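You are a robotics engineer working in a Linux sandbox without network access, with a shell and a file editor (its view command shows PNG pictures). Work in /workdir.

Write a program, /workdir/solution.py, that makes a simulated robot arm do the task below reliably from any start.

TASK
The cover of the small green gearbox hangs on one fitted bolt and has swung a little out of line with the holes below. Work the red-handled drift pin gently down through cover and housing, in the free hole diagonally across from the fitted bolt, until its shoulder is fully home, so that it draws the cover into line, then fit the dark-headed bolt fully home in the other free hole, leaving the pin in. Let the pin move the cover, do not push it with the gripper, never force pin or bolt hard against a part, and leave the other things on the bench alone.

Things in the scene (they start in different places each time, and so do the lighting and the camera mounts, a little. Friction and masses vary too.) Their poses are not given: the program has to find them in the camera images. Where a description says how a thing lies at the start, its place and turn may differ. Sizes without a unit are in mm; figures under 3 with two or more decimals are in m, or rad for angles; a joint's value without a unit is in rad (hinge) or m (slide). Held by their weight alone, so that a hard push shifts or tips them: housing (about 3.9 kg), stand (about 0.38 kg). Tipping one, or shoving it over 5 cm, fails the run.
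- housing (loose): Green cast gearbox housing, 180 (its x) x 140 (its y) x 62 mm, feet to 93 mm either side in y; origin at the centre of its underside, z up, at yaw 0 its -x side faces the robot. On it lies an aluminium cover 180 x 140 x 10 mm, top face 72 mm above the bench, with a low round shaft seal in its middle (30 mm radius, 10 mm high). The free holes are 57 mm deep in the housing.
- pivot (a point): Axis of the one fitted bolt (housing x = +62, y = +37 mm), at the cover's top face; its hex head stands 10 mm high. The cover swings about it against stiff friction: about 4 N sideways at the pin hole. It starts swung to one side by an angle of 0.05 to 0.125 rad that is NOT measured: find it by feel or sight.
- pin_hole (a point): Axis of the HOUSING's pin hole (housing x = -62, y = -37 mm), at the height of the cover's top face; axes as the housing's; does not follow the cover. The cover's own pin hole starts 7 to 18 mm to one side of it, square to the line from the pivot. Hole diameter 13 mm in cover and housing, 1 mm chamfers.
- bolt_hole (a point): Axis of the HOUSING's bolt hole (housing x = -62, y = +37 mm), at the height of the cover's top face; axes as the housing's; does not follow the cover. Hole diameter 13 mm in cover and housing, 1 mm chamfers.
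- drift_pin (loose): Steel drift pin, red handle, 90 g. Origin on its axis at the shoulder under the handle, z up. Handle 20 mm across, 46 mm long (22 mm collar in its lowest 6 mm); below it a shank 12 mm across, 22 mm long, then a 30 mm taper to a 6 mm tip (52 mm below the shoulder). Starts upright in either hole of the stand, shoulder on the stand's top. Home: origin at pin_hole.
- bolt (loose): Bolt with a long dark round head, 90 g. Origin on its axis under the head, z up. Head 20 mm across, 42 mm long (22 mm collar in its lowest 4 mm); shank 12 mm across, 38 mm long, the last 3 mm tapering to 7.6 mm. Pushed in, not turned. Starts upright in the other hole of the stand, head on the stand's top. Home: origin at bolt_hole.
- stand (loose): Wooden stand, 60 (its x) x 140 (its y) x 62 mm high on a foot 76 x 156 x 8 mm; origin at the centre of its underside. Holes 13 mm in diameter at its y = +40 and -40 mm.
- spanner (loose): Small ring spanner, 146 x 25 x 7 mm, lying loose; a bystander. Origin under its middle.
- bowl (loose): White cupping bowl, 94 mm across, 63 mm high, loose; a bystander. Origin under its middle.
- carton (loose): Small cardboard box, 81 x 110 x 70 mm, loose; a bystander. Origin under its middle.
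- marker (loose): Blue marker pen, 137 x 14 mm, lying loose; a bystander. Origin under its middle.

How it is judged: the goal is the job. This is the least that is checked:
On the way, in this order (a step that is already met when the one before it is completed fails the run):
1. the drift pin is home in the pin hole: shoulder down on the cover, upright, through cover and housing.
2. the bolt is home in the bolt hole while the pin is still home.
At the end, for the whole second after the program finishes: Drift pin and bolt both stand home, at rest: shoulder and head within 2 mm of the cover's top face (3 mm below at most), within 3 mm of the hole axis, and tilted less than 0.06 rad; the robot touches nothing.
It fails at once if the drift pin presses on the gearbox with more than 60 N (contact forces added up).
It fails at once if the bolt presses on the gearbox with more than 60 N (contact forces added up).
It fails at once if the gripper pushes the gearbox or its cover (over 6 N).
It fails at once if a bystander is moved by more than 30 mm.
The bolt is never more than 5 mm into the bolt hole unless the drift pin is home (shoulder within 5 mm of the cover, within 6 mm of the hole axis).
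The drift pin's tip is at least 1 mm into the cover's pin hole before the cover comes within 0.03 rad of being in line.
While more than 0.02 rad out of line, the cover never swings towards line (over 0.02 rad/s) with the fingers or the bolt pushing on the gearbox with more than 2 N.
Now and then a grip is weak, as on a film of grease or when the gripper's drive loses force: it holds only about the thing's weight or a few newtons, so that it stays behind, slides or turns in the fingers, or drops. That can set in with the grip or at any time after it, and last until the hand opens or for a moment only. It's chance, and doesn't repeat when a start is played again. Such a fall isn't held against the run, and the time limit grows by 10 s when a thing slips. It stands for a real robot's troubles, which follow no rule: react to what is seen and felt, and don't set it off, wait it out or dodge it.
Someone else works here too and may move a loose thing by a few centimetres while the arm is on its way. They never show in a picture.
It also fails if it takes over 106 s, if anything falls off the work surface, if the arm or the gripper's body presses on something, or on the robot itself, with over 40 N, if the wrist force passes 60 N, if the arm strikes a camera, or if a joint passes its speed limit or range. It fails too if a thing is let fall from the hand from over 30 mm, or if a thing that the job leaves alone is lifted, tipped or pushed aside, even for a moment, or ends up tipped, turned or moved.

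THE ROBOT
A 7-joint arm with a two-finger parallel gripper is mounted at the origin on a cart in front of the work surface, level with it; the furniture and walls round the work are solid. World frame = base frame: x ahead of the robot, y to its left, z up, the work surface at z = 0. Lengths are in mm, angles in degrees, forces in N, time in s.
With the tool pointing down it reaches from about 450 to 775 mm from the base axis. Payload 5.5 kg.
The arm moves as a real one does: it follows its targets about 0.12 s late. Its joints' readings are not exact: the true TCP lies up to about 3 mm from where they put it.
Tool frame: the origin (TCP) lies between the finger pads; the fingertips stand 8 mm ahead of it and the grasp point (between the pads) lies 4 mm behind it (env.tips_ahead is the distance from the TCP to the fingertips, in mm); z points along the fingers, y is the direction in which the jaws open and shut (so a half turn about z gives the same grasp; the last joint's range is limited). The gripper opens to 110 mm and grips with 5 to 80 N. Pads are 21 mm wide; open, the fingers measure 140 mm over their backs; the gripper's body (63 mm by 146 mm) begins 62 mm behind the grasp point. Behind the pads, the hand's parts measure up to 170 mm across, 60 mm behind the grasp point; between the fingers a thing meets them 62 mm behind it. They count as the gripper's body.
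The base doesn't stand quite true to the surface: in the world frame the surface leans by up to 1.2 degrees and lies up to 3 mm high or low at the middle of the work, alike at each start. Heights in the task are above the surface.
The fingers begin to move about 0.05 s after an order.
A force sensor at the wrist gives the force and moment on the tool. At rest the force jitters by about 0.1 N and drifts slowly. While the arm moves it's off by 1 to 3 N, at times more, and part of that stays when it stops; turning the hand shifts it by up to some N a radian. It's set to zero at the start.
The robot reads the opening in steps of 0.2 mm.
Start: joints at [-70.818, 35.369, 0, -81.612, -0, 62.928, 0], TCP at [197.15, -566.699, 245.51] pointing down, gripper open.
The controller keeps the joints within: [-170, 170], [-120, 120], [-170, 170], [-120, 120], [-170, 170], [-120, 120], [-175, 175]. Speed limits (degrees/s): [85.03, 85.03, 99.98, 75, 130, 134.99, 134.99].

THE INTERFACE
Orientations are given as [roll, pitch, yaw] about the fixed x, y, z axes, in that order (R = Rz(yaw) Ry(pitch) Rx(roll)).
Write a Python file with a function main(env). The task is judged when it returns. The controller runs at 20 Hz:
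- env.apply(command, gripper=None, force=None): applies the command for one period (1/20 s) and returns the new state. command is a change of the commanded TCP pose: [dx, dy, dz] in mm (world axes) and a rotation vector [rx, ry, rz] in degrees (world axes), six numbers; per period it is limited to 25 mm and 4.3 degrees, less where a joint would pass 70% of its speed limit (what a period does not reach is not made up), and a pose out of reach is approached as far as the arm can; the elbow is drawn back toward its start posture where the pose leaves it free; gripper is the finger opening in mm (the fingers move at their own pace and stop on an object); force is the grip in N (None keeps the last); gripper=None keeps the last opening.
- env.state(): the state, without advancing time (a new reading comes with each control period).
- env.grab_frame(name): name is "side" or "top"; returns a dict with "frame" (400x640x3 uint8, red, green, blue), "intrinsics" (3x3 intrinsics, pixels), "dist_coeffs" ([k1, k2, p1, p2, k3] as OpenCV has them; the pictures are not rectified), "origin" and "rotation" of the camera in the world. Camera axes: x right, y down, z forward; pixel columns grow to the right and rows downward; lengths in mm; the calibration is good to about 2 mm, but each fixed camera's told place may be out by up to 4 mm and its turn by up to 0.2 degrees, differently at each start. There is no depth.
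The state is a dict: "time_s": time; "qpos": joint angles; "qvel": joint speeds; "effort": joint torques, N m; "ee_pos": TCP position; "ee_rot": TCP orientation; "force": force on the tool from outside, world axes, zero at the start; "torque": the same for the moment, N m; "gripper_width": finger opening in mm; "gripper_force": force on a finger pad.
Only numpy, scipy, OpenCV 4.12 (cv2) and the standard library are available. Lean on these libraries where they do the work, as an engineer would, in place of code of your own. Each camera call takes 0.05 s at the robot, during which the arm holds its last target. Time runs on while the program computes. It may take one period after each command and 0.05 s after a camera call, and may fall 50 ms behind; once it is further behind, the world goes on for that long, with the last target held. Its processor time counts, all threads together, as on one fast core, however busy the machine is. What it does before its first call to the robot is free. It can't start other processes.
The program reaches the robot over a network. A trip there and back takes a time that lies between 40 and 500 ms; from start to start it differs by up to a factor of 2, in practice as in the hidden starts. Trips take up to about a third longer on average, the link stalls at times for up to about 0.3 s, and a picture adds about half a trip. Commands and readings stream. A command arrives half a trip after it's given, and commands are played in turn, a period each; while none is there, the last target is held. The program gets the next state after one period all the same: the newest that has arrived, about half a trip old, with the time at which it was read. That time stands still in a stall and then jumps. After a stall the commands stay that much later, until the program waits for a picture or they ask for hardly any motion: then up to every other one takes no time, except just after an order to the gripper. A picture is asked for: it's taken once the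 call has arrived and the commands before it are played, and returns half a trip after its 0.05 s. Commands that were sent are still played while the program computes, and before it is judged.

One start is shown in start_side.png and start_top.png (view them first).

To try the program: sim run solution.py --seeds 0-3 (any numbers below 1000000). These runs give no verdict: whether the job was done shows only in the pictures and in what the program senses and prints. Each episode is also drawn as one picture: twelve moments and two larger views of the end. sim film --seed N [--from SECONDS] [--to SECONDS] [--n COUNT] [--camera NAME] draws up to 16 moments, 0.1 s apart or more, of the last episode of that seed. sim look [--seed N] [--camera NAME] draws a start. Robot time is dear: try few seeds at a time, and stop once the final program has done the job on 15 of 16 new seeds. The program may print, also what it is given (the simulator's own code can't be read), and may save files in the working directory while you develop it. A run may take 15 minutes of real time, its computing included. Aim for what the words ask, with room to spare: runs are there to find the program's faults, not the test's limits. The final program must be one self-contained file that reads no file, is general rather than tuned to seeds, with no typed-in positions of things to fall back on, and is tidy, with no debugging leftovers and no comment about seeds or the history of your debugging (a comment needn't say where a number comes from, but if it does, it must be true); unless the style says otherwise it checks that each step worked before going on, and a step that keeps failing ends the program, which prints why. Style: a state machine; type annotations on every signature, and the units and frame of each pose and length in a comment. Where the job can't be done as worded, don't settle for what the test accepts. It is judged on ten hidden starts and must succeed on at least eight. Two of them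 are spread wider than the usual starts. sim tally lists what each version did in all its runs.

View /workdir/start_side.png

View /workdir/start_top.png

```bash
cd /workdir; ls -la; sim --help; sim run --help; sim look --help; sim film --help; nproc; python3 -c "import cv2,scipy,numpy,sys;print(cv2.__version__,scipy.__version__,numpy.__version__,sys.version)"
```

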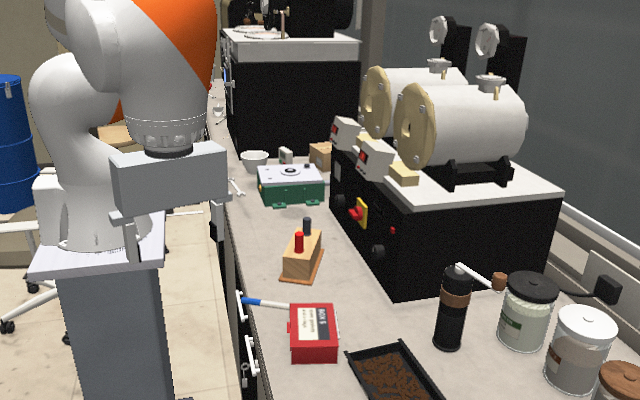

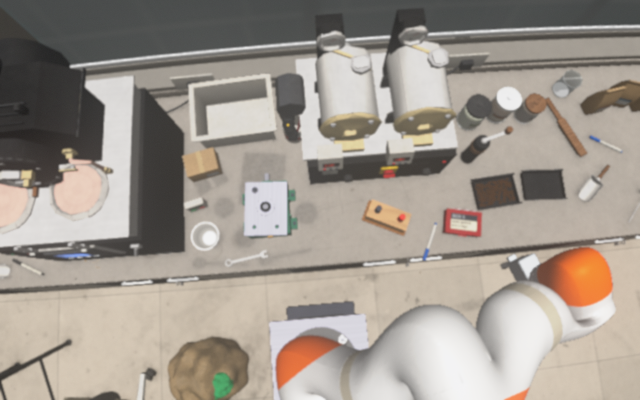

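```text
total 748
drwxr-xr-x  3 agent agent   4096 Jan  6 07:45 .
drwxr-xr-x 23 root  root    4096 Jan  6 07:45 ..
drwxr-xr-x  2 agent agent   4096 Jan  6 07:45 pics
-rw-r--r--  1 agent agent 451631 Jan  1  1970 start_side.png
-rw-r--r--  1 agent agent 296064 Jan  1  1970 start_top.png
usage: sim [-h] {run,look,film,tally} ...

positional arguments:
  {run,look,film,tally}

options:
  -h, --help            show this help message and exit
usage: sim run [-h] [--seeds SEEDS] [--film] program

positional arguments:
  program

options:
  -h, --help     show this help message and exit
  --seeds SEEDS
  --film
usage: sim look [-h] [--seed SEED] [--camera CAMERA]

options:
  -h, --help       show this help message and exit
  --seed SEED
  --camera CAMERA
usage: sim film [-h] [--seed SEED] [--from START] [--to STOP] [--n N]
                [--camera CAMERA]

options:
  -h, --help       show this help message and exit
  --seed SEED
  --from START
  --to STOP
  --n N
  --camera CAMERA
4
4.12.0 1.16.1 2.3.5 3.13.15 (main, Aug  5 2026, 12:25:43) [GCC 15.3.0]
```

```bash
cd /workdir; mkdir -p data; cat > grab.py <<'E'
import pickle,time,os,numpy as np
def main(env):
    s=env.state()
    d={'s':s,'f':[]}
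    for i in range(3):
        d['f'].append({n:env.grab_frame(n) for n in('side','top')})
        print(env.state()['time_s'])
    k=len(os.listdir('data'))
    pickle.dump(d,open(f'data/g{k}.pkl','wb'))
    print(k,s,[a for a in dir(env) if a[0]!='_'])
    for n in('side','top'): print({a:b for a,b in d['f'][0][n].items() if a!='frame'})
E
sim run grab.py --seeds 0-1; sim look --seed 2; sim look --seed 3 --camera top; ls pics; sim tally
```

```text
seed 0: ran (2.86 s)
  peaks (forces smoothed over 0.04 s; joint_speed as a share of its limit): {'wrist_N': 0.03, 'joint_speed': 0.0}
  printed:
    0.4417
    0.9833
    1.4917
    0 {'time_s': 0.0, 'qpos': array([-7.08178812e+01,  3.53685267e+01,  5.61180674e-04, -8.16119736e+01,
           -1.91898180e-06,  6.29272251e+01,  5.57384419e-04]), 'qvel': array([-0.04165627, -0.00149523, -0.02989169,  0.00690924,  0.03172953,
            0.0692594 , -0.00193823]), 'effort': array([ 6.74883288e-01, -5.98511760e+01, -1.54478538e-01,  2.48452292e+01,
           -6.08691492e-01, -2.20770077e-02,  2.33462060e-02]), 'ee_pos': array([ 197.1542145 , -566.70266686,  245.51273368]), 'ee_rot': array([1.79999676e+02, 9.22746764e-02, 1.09182019e+02]), 'force': array([0., 0., 0.]), 'torque': array([-0.00292537, -0.00189223, -0.00440021]), 'gripper_force': 0.0, 'gripper_width': 110.594} ['Unreachable', 'apply', 'grab_frame', 'state', 'tips_ahead']
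    {'intrinsics': array([[484.52737282,   0.        , 314.20097545],
           [  0.        , 484.52737282, 198.14114916],
           [  0.        ,   0.        ,   1.        ]]), 'dist_coeffs': array([-0.03972471,  0.        ,  0.        ,  0.        ,  0.        ]), 'origin': array([  203.869997  , -1203.11161924,   595.13107855]), 'rotation': array([-113.42298096,    2.05129072,  -16.46030182])}
    {'intrinsics': array([[402.58206344,   0.        , 322.36998319],
           [  0.        , 402.58206344, 199.23424689],
           [  0.        ,   0.        ,   1.        ]]), 'dist_coeffs': array([-0.07885523,  0.        ,  0.        ,  0.        ,  0.        ]), 'origin': array([ 275.48731526,  -25.87688129, 1358.97776768]), 'rotation': array([-168.27613737,    0.30000752,  -90.15662573])}
seed 1: ran (3.14 s)
  peaks (forces smoothed over 0.04 s; joint_speed as a share of its limit): {'wrist_N': 0.03, 'joint_speed': 0.0}
  printed:
    0.475
    1.1333
    1.7583
    1 {'time_s': 0.0, 'qpos': array([-7.08175248e+01,  3.53688533e+01,  6.41602159e-05, -8.16123283e+01,
            9.87574081e-05,  6.29281678e+01, -1.47050605e-04]), 'qvel': array([-0.0355982 ,  0.01389012,  0.04914769,  0.04274853,  0.03692982,
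            0.03781325,  0.00993064]), 'effort': array([ 6.78287507e-01, -5.98258454e+01, -1.42301185e-01,  2.48753825e+01,
           -5.86127296e-01, -1.23482744e-02,  2.29495966e-02]), 'ee_pos': array([ 197.15096151, -566.69531259,  245.50709625]), 'ee_rot': array([1.79999875e+02, 9.06506360e-02, 1.09182630e+02]), 'force': array([0., 0., 0.]), 'torque': array([ 0.00434218, -0.0099347 ,  0.00293928]), 'gripper_force': 0.0, 'gripper_width': 110.594} ['Unreachable', 'apply', 'grab_frame', 'state', 'tips_ahead']
    {'intrinsics': array([[484.52737282,   0.        , 314.20097545],
           [  0.        , 484.52737282, 198.14114916],
           [  0.        ,   0.        ,   1.        ]]), 'dist_coeffs': array([-0.03972471,  0.        ,  0.        ,  0.        ,  0.        ]), 'origin': array([  221.72911272, -1198.06125907,   617.86920504]), 'rotation': array([-115.3093825 ,    1.43869288,  -15.56889923])}
    {'intrinsics': array([[402.58206344,   0.        , 322.36998319],
           [  0.        , 402.58206344, 199.23424689],
           [  0.        ,   0.        ,   1.        ]]), 'dist_coeffs': array([-0.07885523,  0.        ,  0.        ,  0.        ,  0.        ]), 'origin': array([ 277.69416822,  -37.30319437, 1355.97492673]), 'rotation': array([-1.69687200e+02,  1.06592086e-01, -9.10897312e+01])}
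2 run
picture: /workdir/pics/look_1.png
picture: /workdir/pics/look_2.png
look_1.png
look_2.png
version 1, grab.py: 2 runs, on seeds 0-1; peak wrist force 0 N, highest fall 0 mm, largest shift of a thing to be left alone 0 mm
The program as it stands hasn't run.
```

View /workdir/pics/look_1.png

View /workdir/pics/look_2.png

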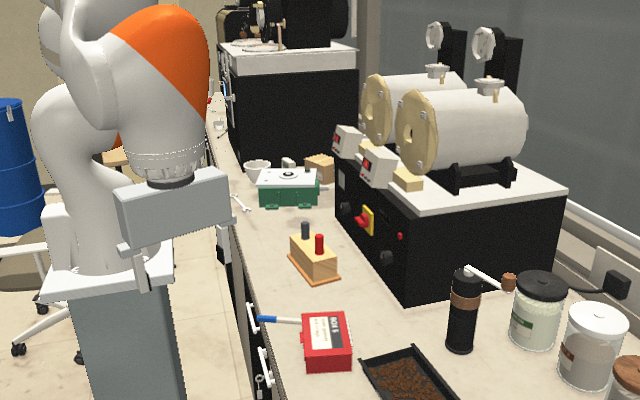

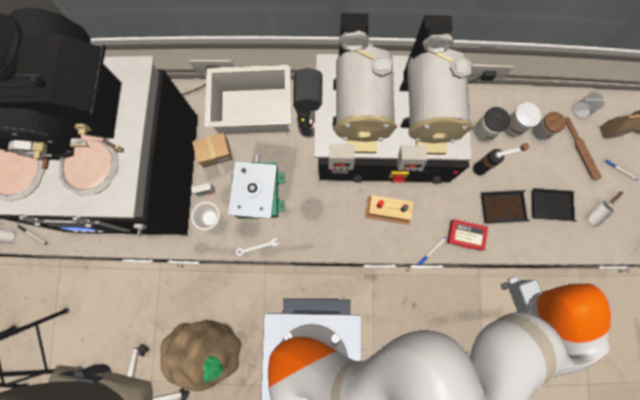

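```bash
cd /workdir; sim run grab.py --seeds 2-9 | grep -E "seed|^    [0-9]\.[0-9]+$" | tr '\n' ' '; cat > zoom.py <<'E'
import pickle,cv2,numpy as np
from scipy.spatial.transform import Rotation as R
def proj(f,P):
    Rm=R.from_euler('xyz',f['rotation'],degrees=True).as_matrix()
    Q=(np.atleast_2d(P)-f['origin'])@Rm
    return cv2.projectPoints(Q,np.zeros(3),np.zeros(3),f['intrinsics'],f['dist_coeffs'])[0].reshape(-1,2)
rows=[]
for k in range(4):
    d=pickle.load(open(f'data/g{k}.pkl','rb'))
    r=[]
    for n,P in(('top',[560,170,60]),('top',[520,-240,70]),('side',[560,170,50]),('side',[520,-240,60])):
        f=d['f'][0][n]; u,v=proj(f,np.array(P,float))[0].astype(int)
        im=np.mean([x[n]['frame'] for x in d['f']],0).astype(np.uint8)
        r.append(cv2.resize(im[v-45:v+45,u-50:u+50,::-1],None,fx=4.5,fy=4.5,interpolation=cv2.INTER_CUBIC))
    rows.append(np.hstack(r))
cv2.imwrite('z.png',np.vstack(rows))
E
python3 zoom.py
```

View /workdir/z.png

```text
seed 2: ran (3.06 s)     0.5417     1.1083     1.6833 seed 3: ran (2.58 s)     0.3833     0.7917     1.2083 seed 4: ran (3.13 s)     0.5667     1.1417     1.7333 seed 5: ran (3.15 s)     0.7     1.225     1.775 seed 6: ran (3.42 s)     0.55     1.4083     2.0333 seed 7: ran (2.65 s)     0.3917     0.8583     1.275 seed 8: ran (2.8 s)     0.4917     0.9583     1.425 seed 9: ran (3.3 s)     0.6     1.2583     1.9
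```

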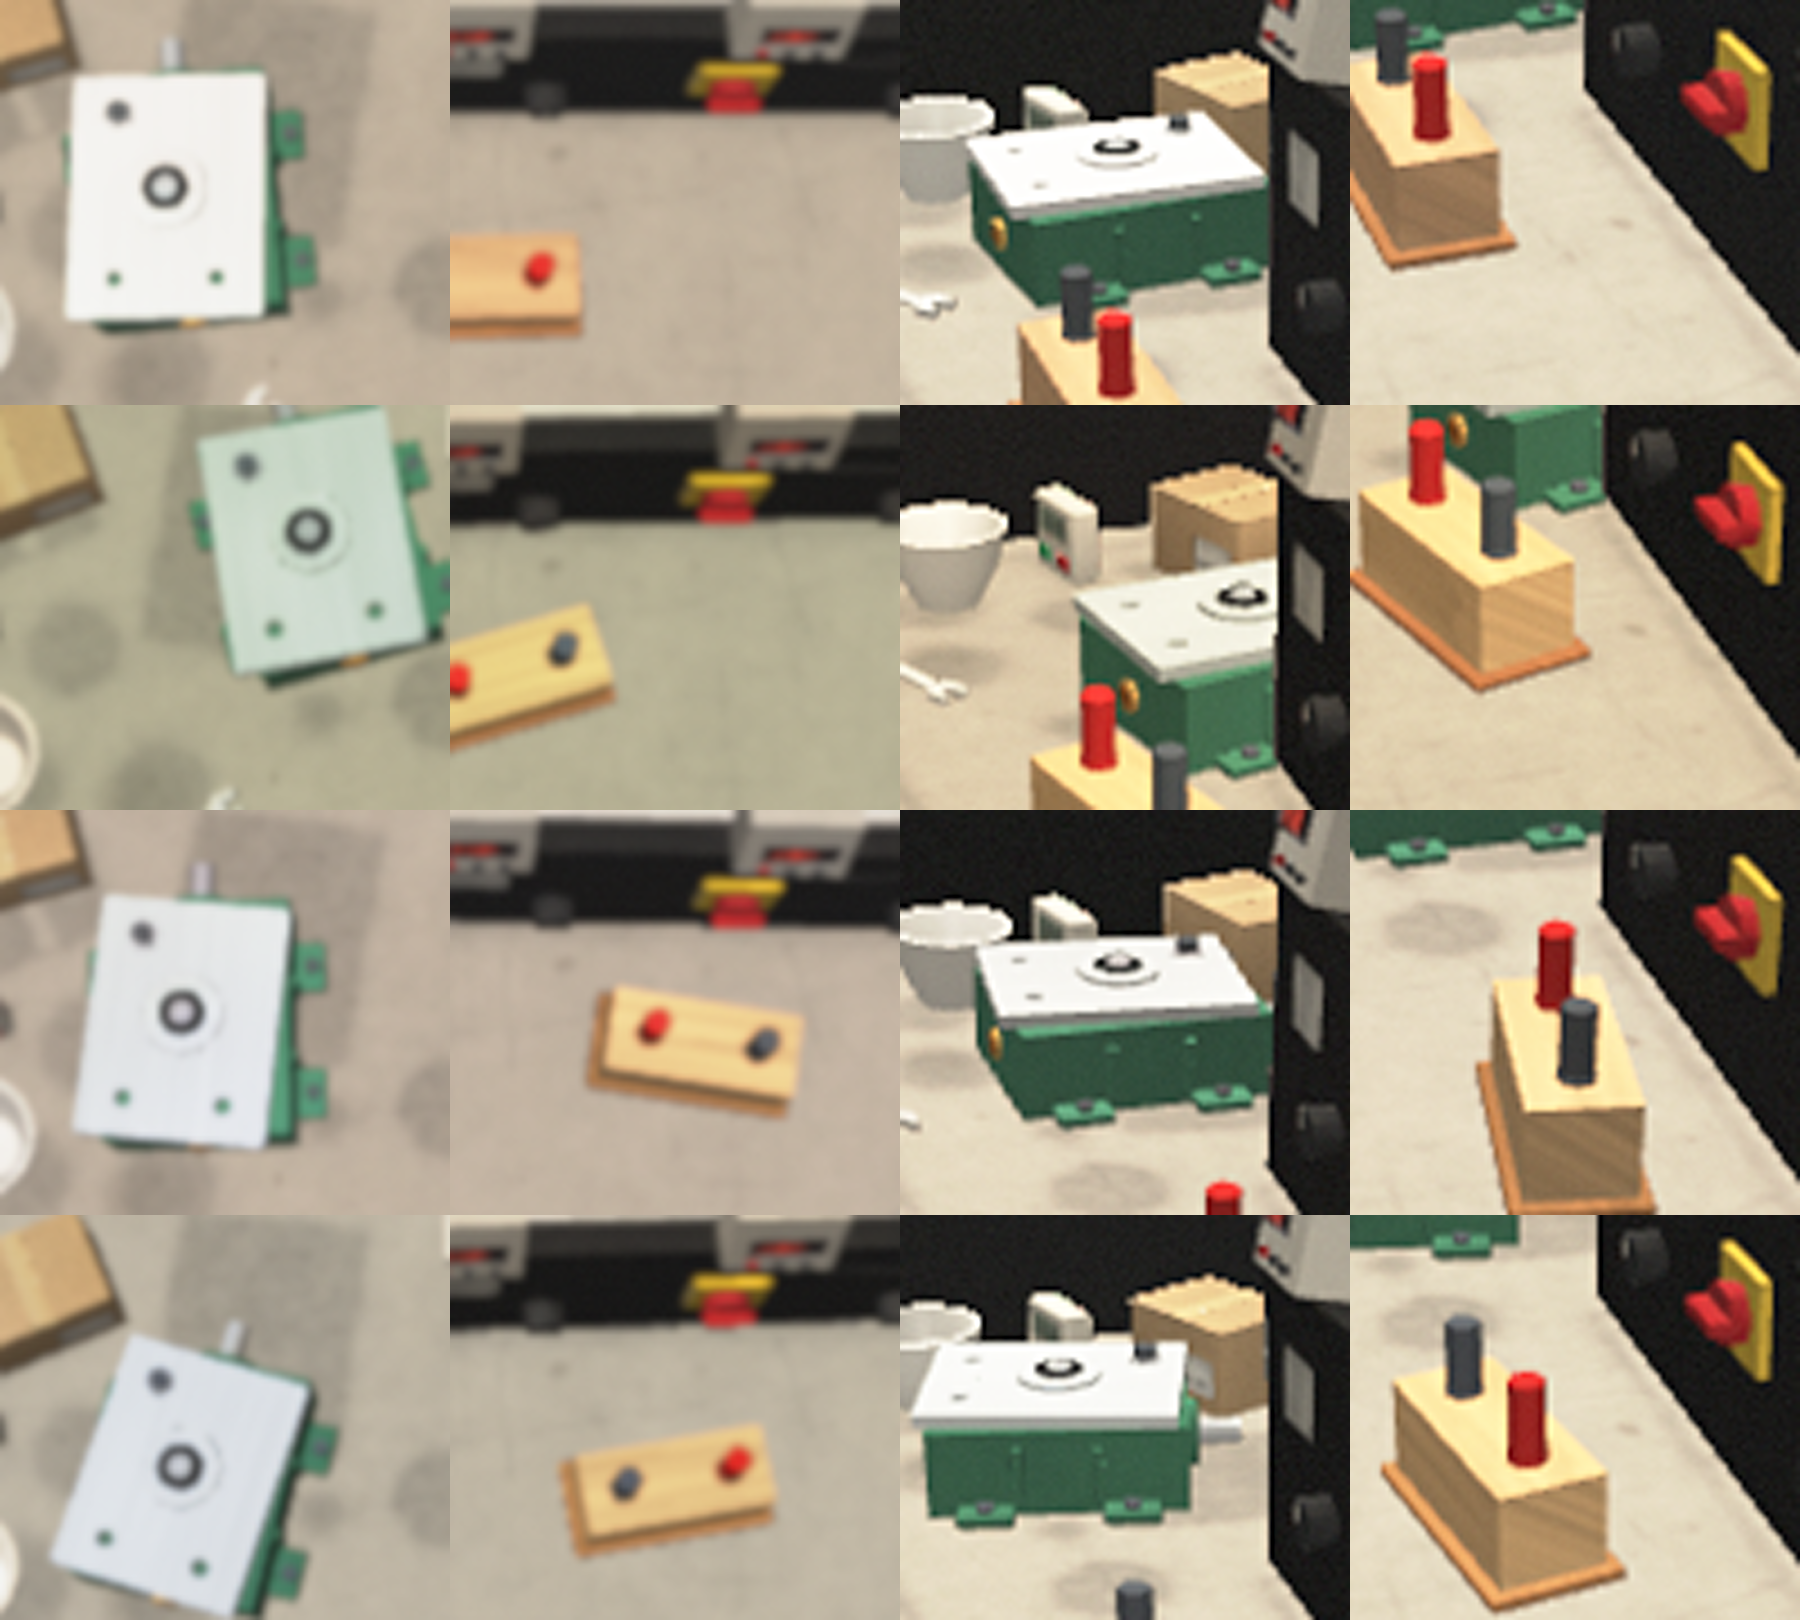

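```bash
cd /workdir; cat > rect.py <<'E'
import pickle,cv2,numpy as np
from zoom import proj
rows=[]
for k in range(10):
    d=pickle.load(open(f'data/g{k}.pkl','rb'))
    f=d['f'][0]['top']
    X,Y=np.meshgrid(np.arange(800,380,-1.25),np.arange(450,-500,-1.25),indexing='ij')
    uv=proj(f,np.c_[X.ravel(),Y.ravel(),np.full(X.size,70.)]).astype(np.float32).reshape(*X.shape,2)
    rows.append(cv2.remap(f['frame'][...,::-1].copy(),uv,None,cv2.INTER_CUBIC))
cv2.imwrite('z.png',np.hstack([np.vstack(rows[:5]),np.vstack(rows[5:])]))
rows=[]
for k in range(4,10):
    d=pickle.load(open(f'data/g{k}.pkl','rb'))
    f=d['f'][0]['side'];u,v=proj(f,np.array([560,50,50.]))[0].astype(int)
    rows.append(cv2.resize(f['frame'][v-45:v+85,u-60:u+60,::-1],None,fx=5.5,fy=5.5,interpolation=cv2.INTER_NEAREST))
cv2.imwrite('z2.png',np.vstack([np.hstack(rows[:3]),np.hstack(rows[3:])]))
E
python3 rect.py
```

View /workdir/z.png

View /workdir/z2.png

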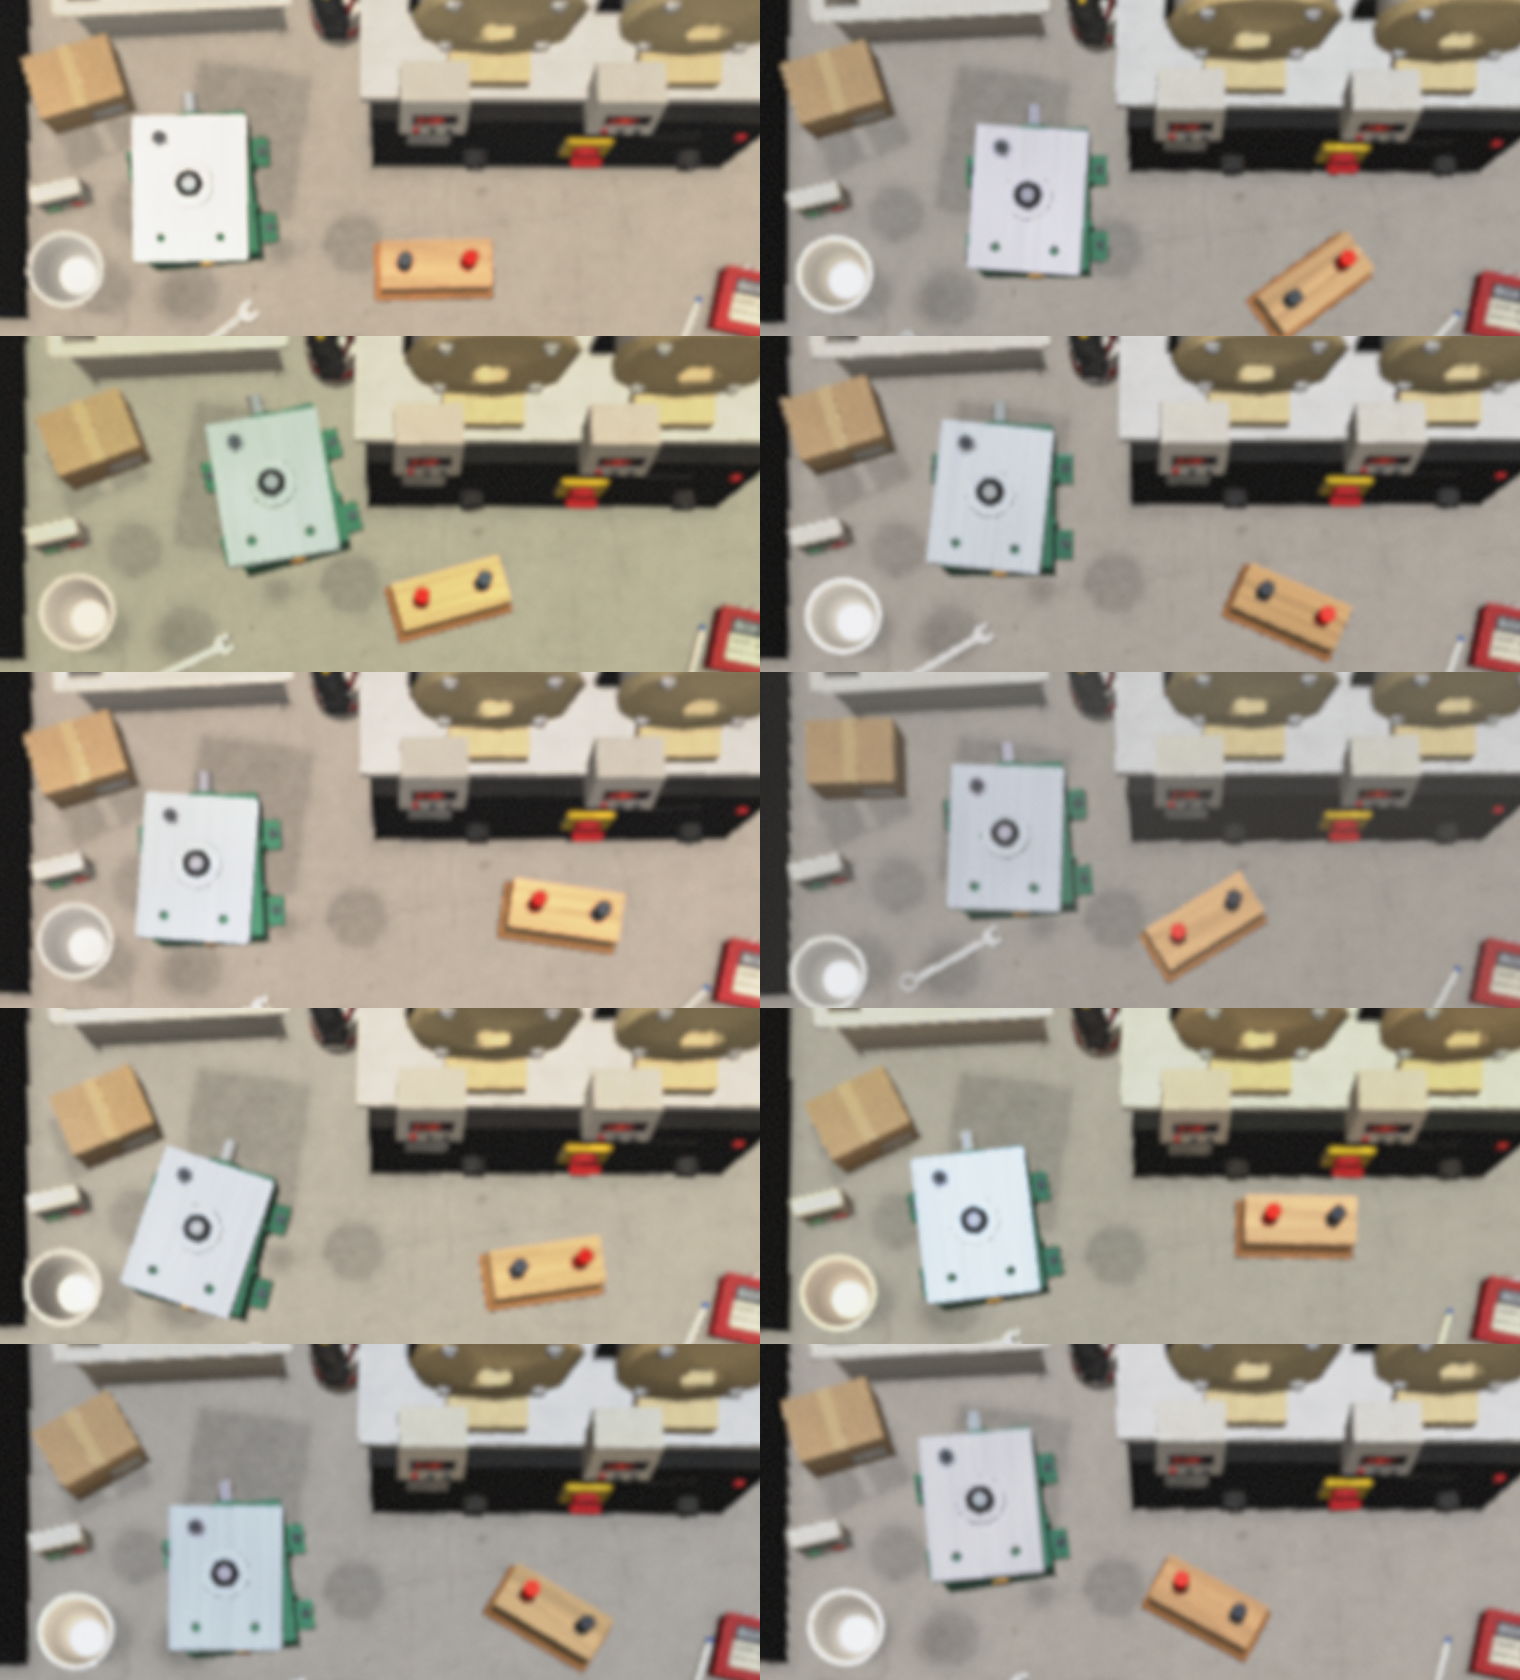

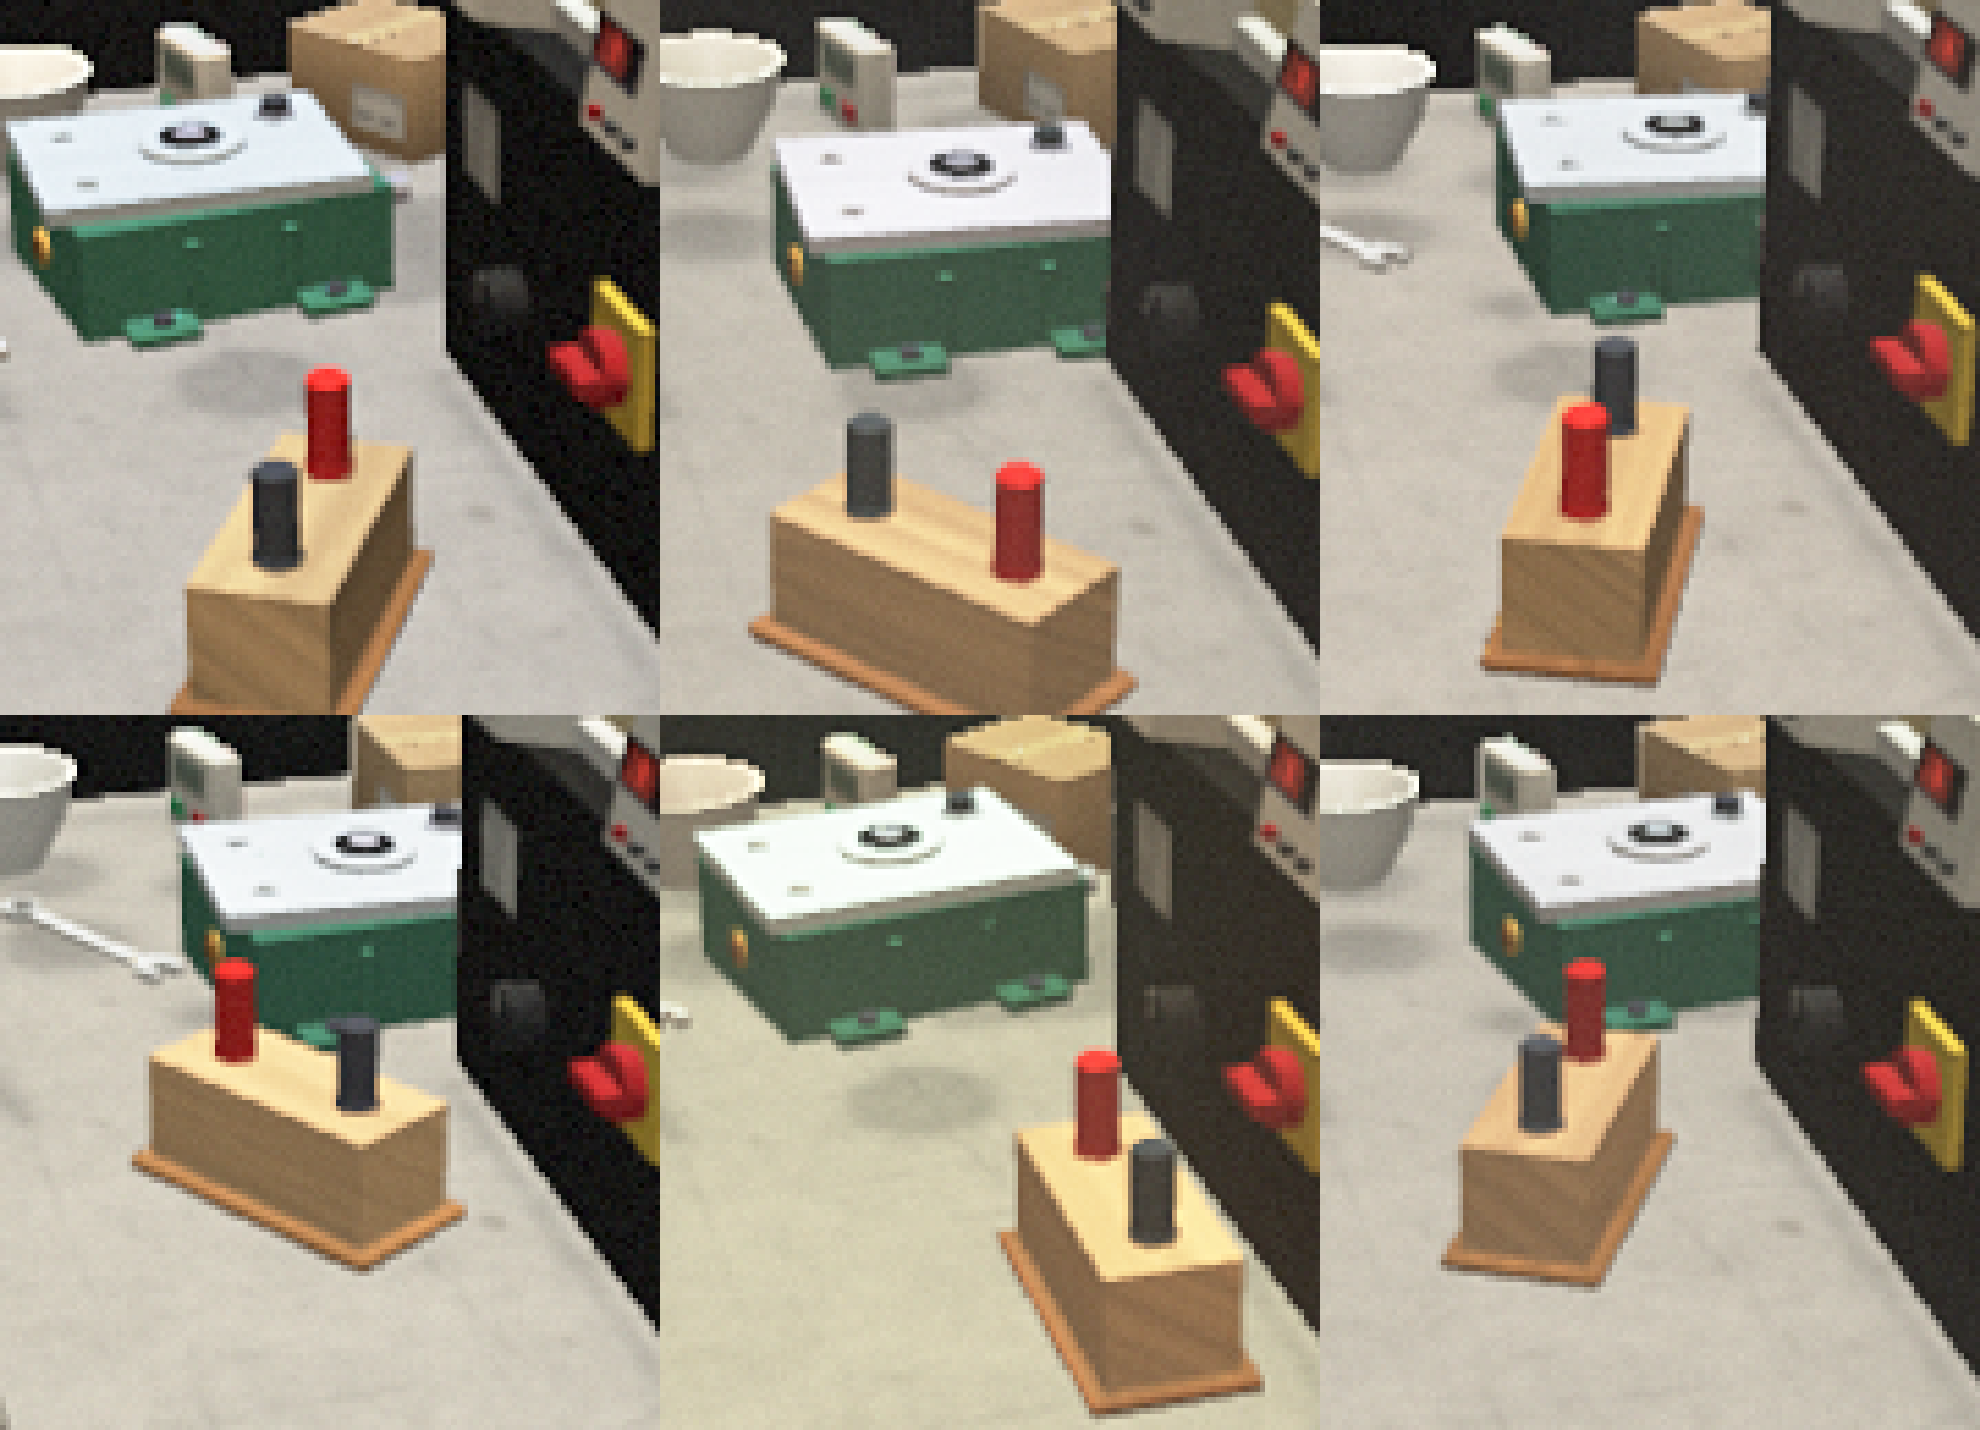

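```bash
cd /workdir; cat > t.py <<'E'
import pickle,cv2,numpy as np
d=pickle.load(open('data/g8.pkl','rb'))
a=np.mean([x['side']['frame'] for x in d['f']],0).astype(np.uint8)[40:320,270:470,::-1]
b=np.mean([x['top']['frame'] for x in d['f']],0).astype(np.uint8)[90:230,290:480,::-1]
g=lambda x:(255*(x/255.)**.7).astype(np.uint8)
a=cv2.resize(g(a),None,fx=4,fy=4,interpolation=cv2.INTER_CUBIC);b=cv2.resize(g(b),None,fx=6,fy=6,interpolation=cv2.INTER_CUBIC)
o=np.zeros((1120,800+1140,3),np.uint8);o[:,:800]=a;o[:840,800:]=b
cv2.imwrite('z.png',o)
E
python3 t.py
```

View /workdir/z.png

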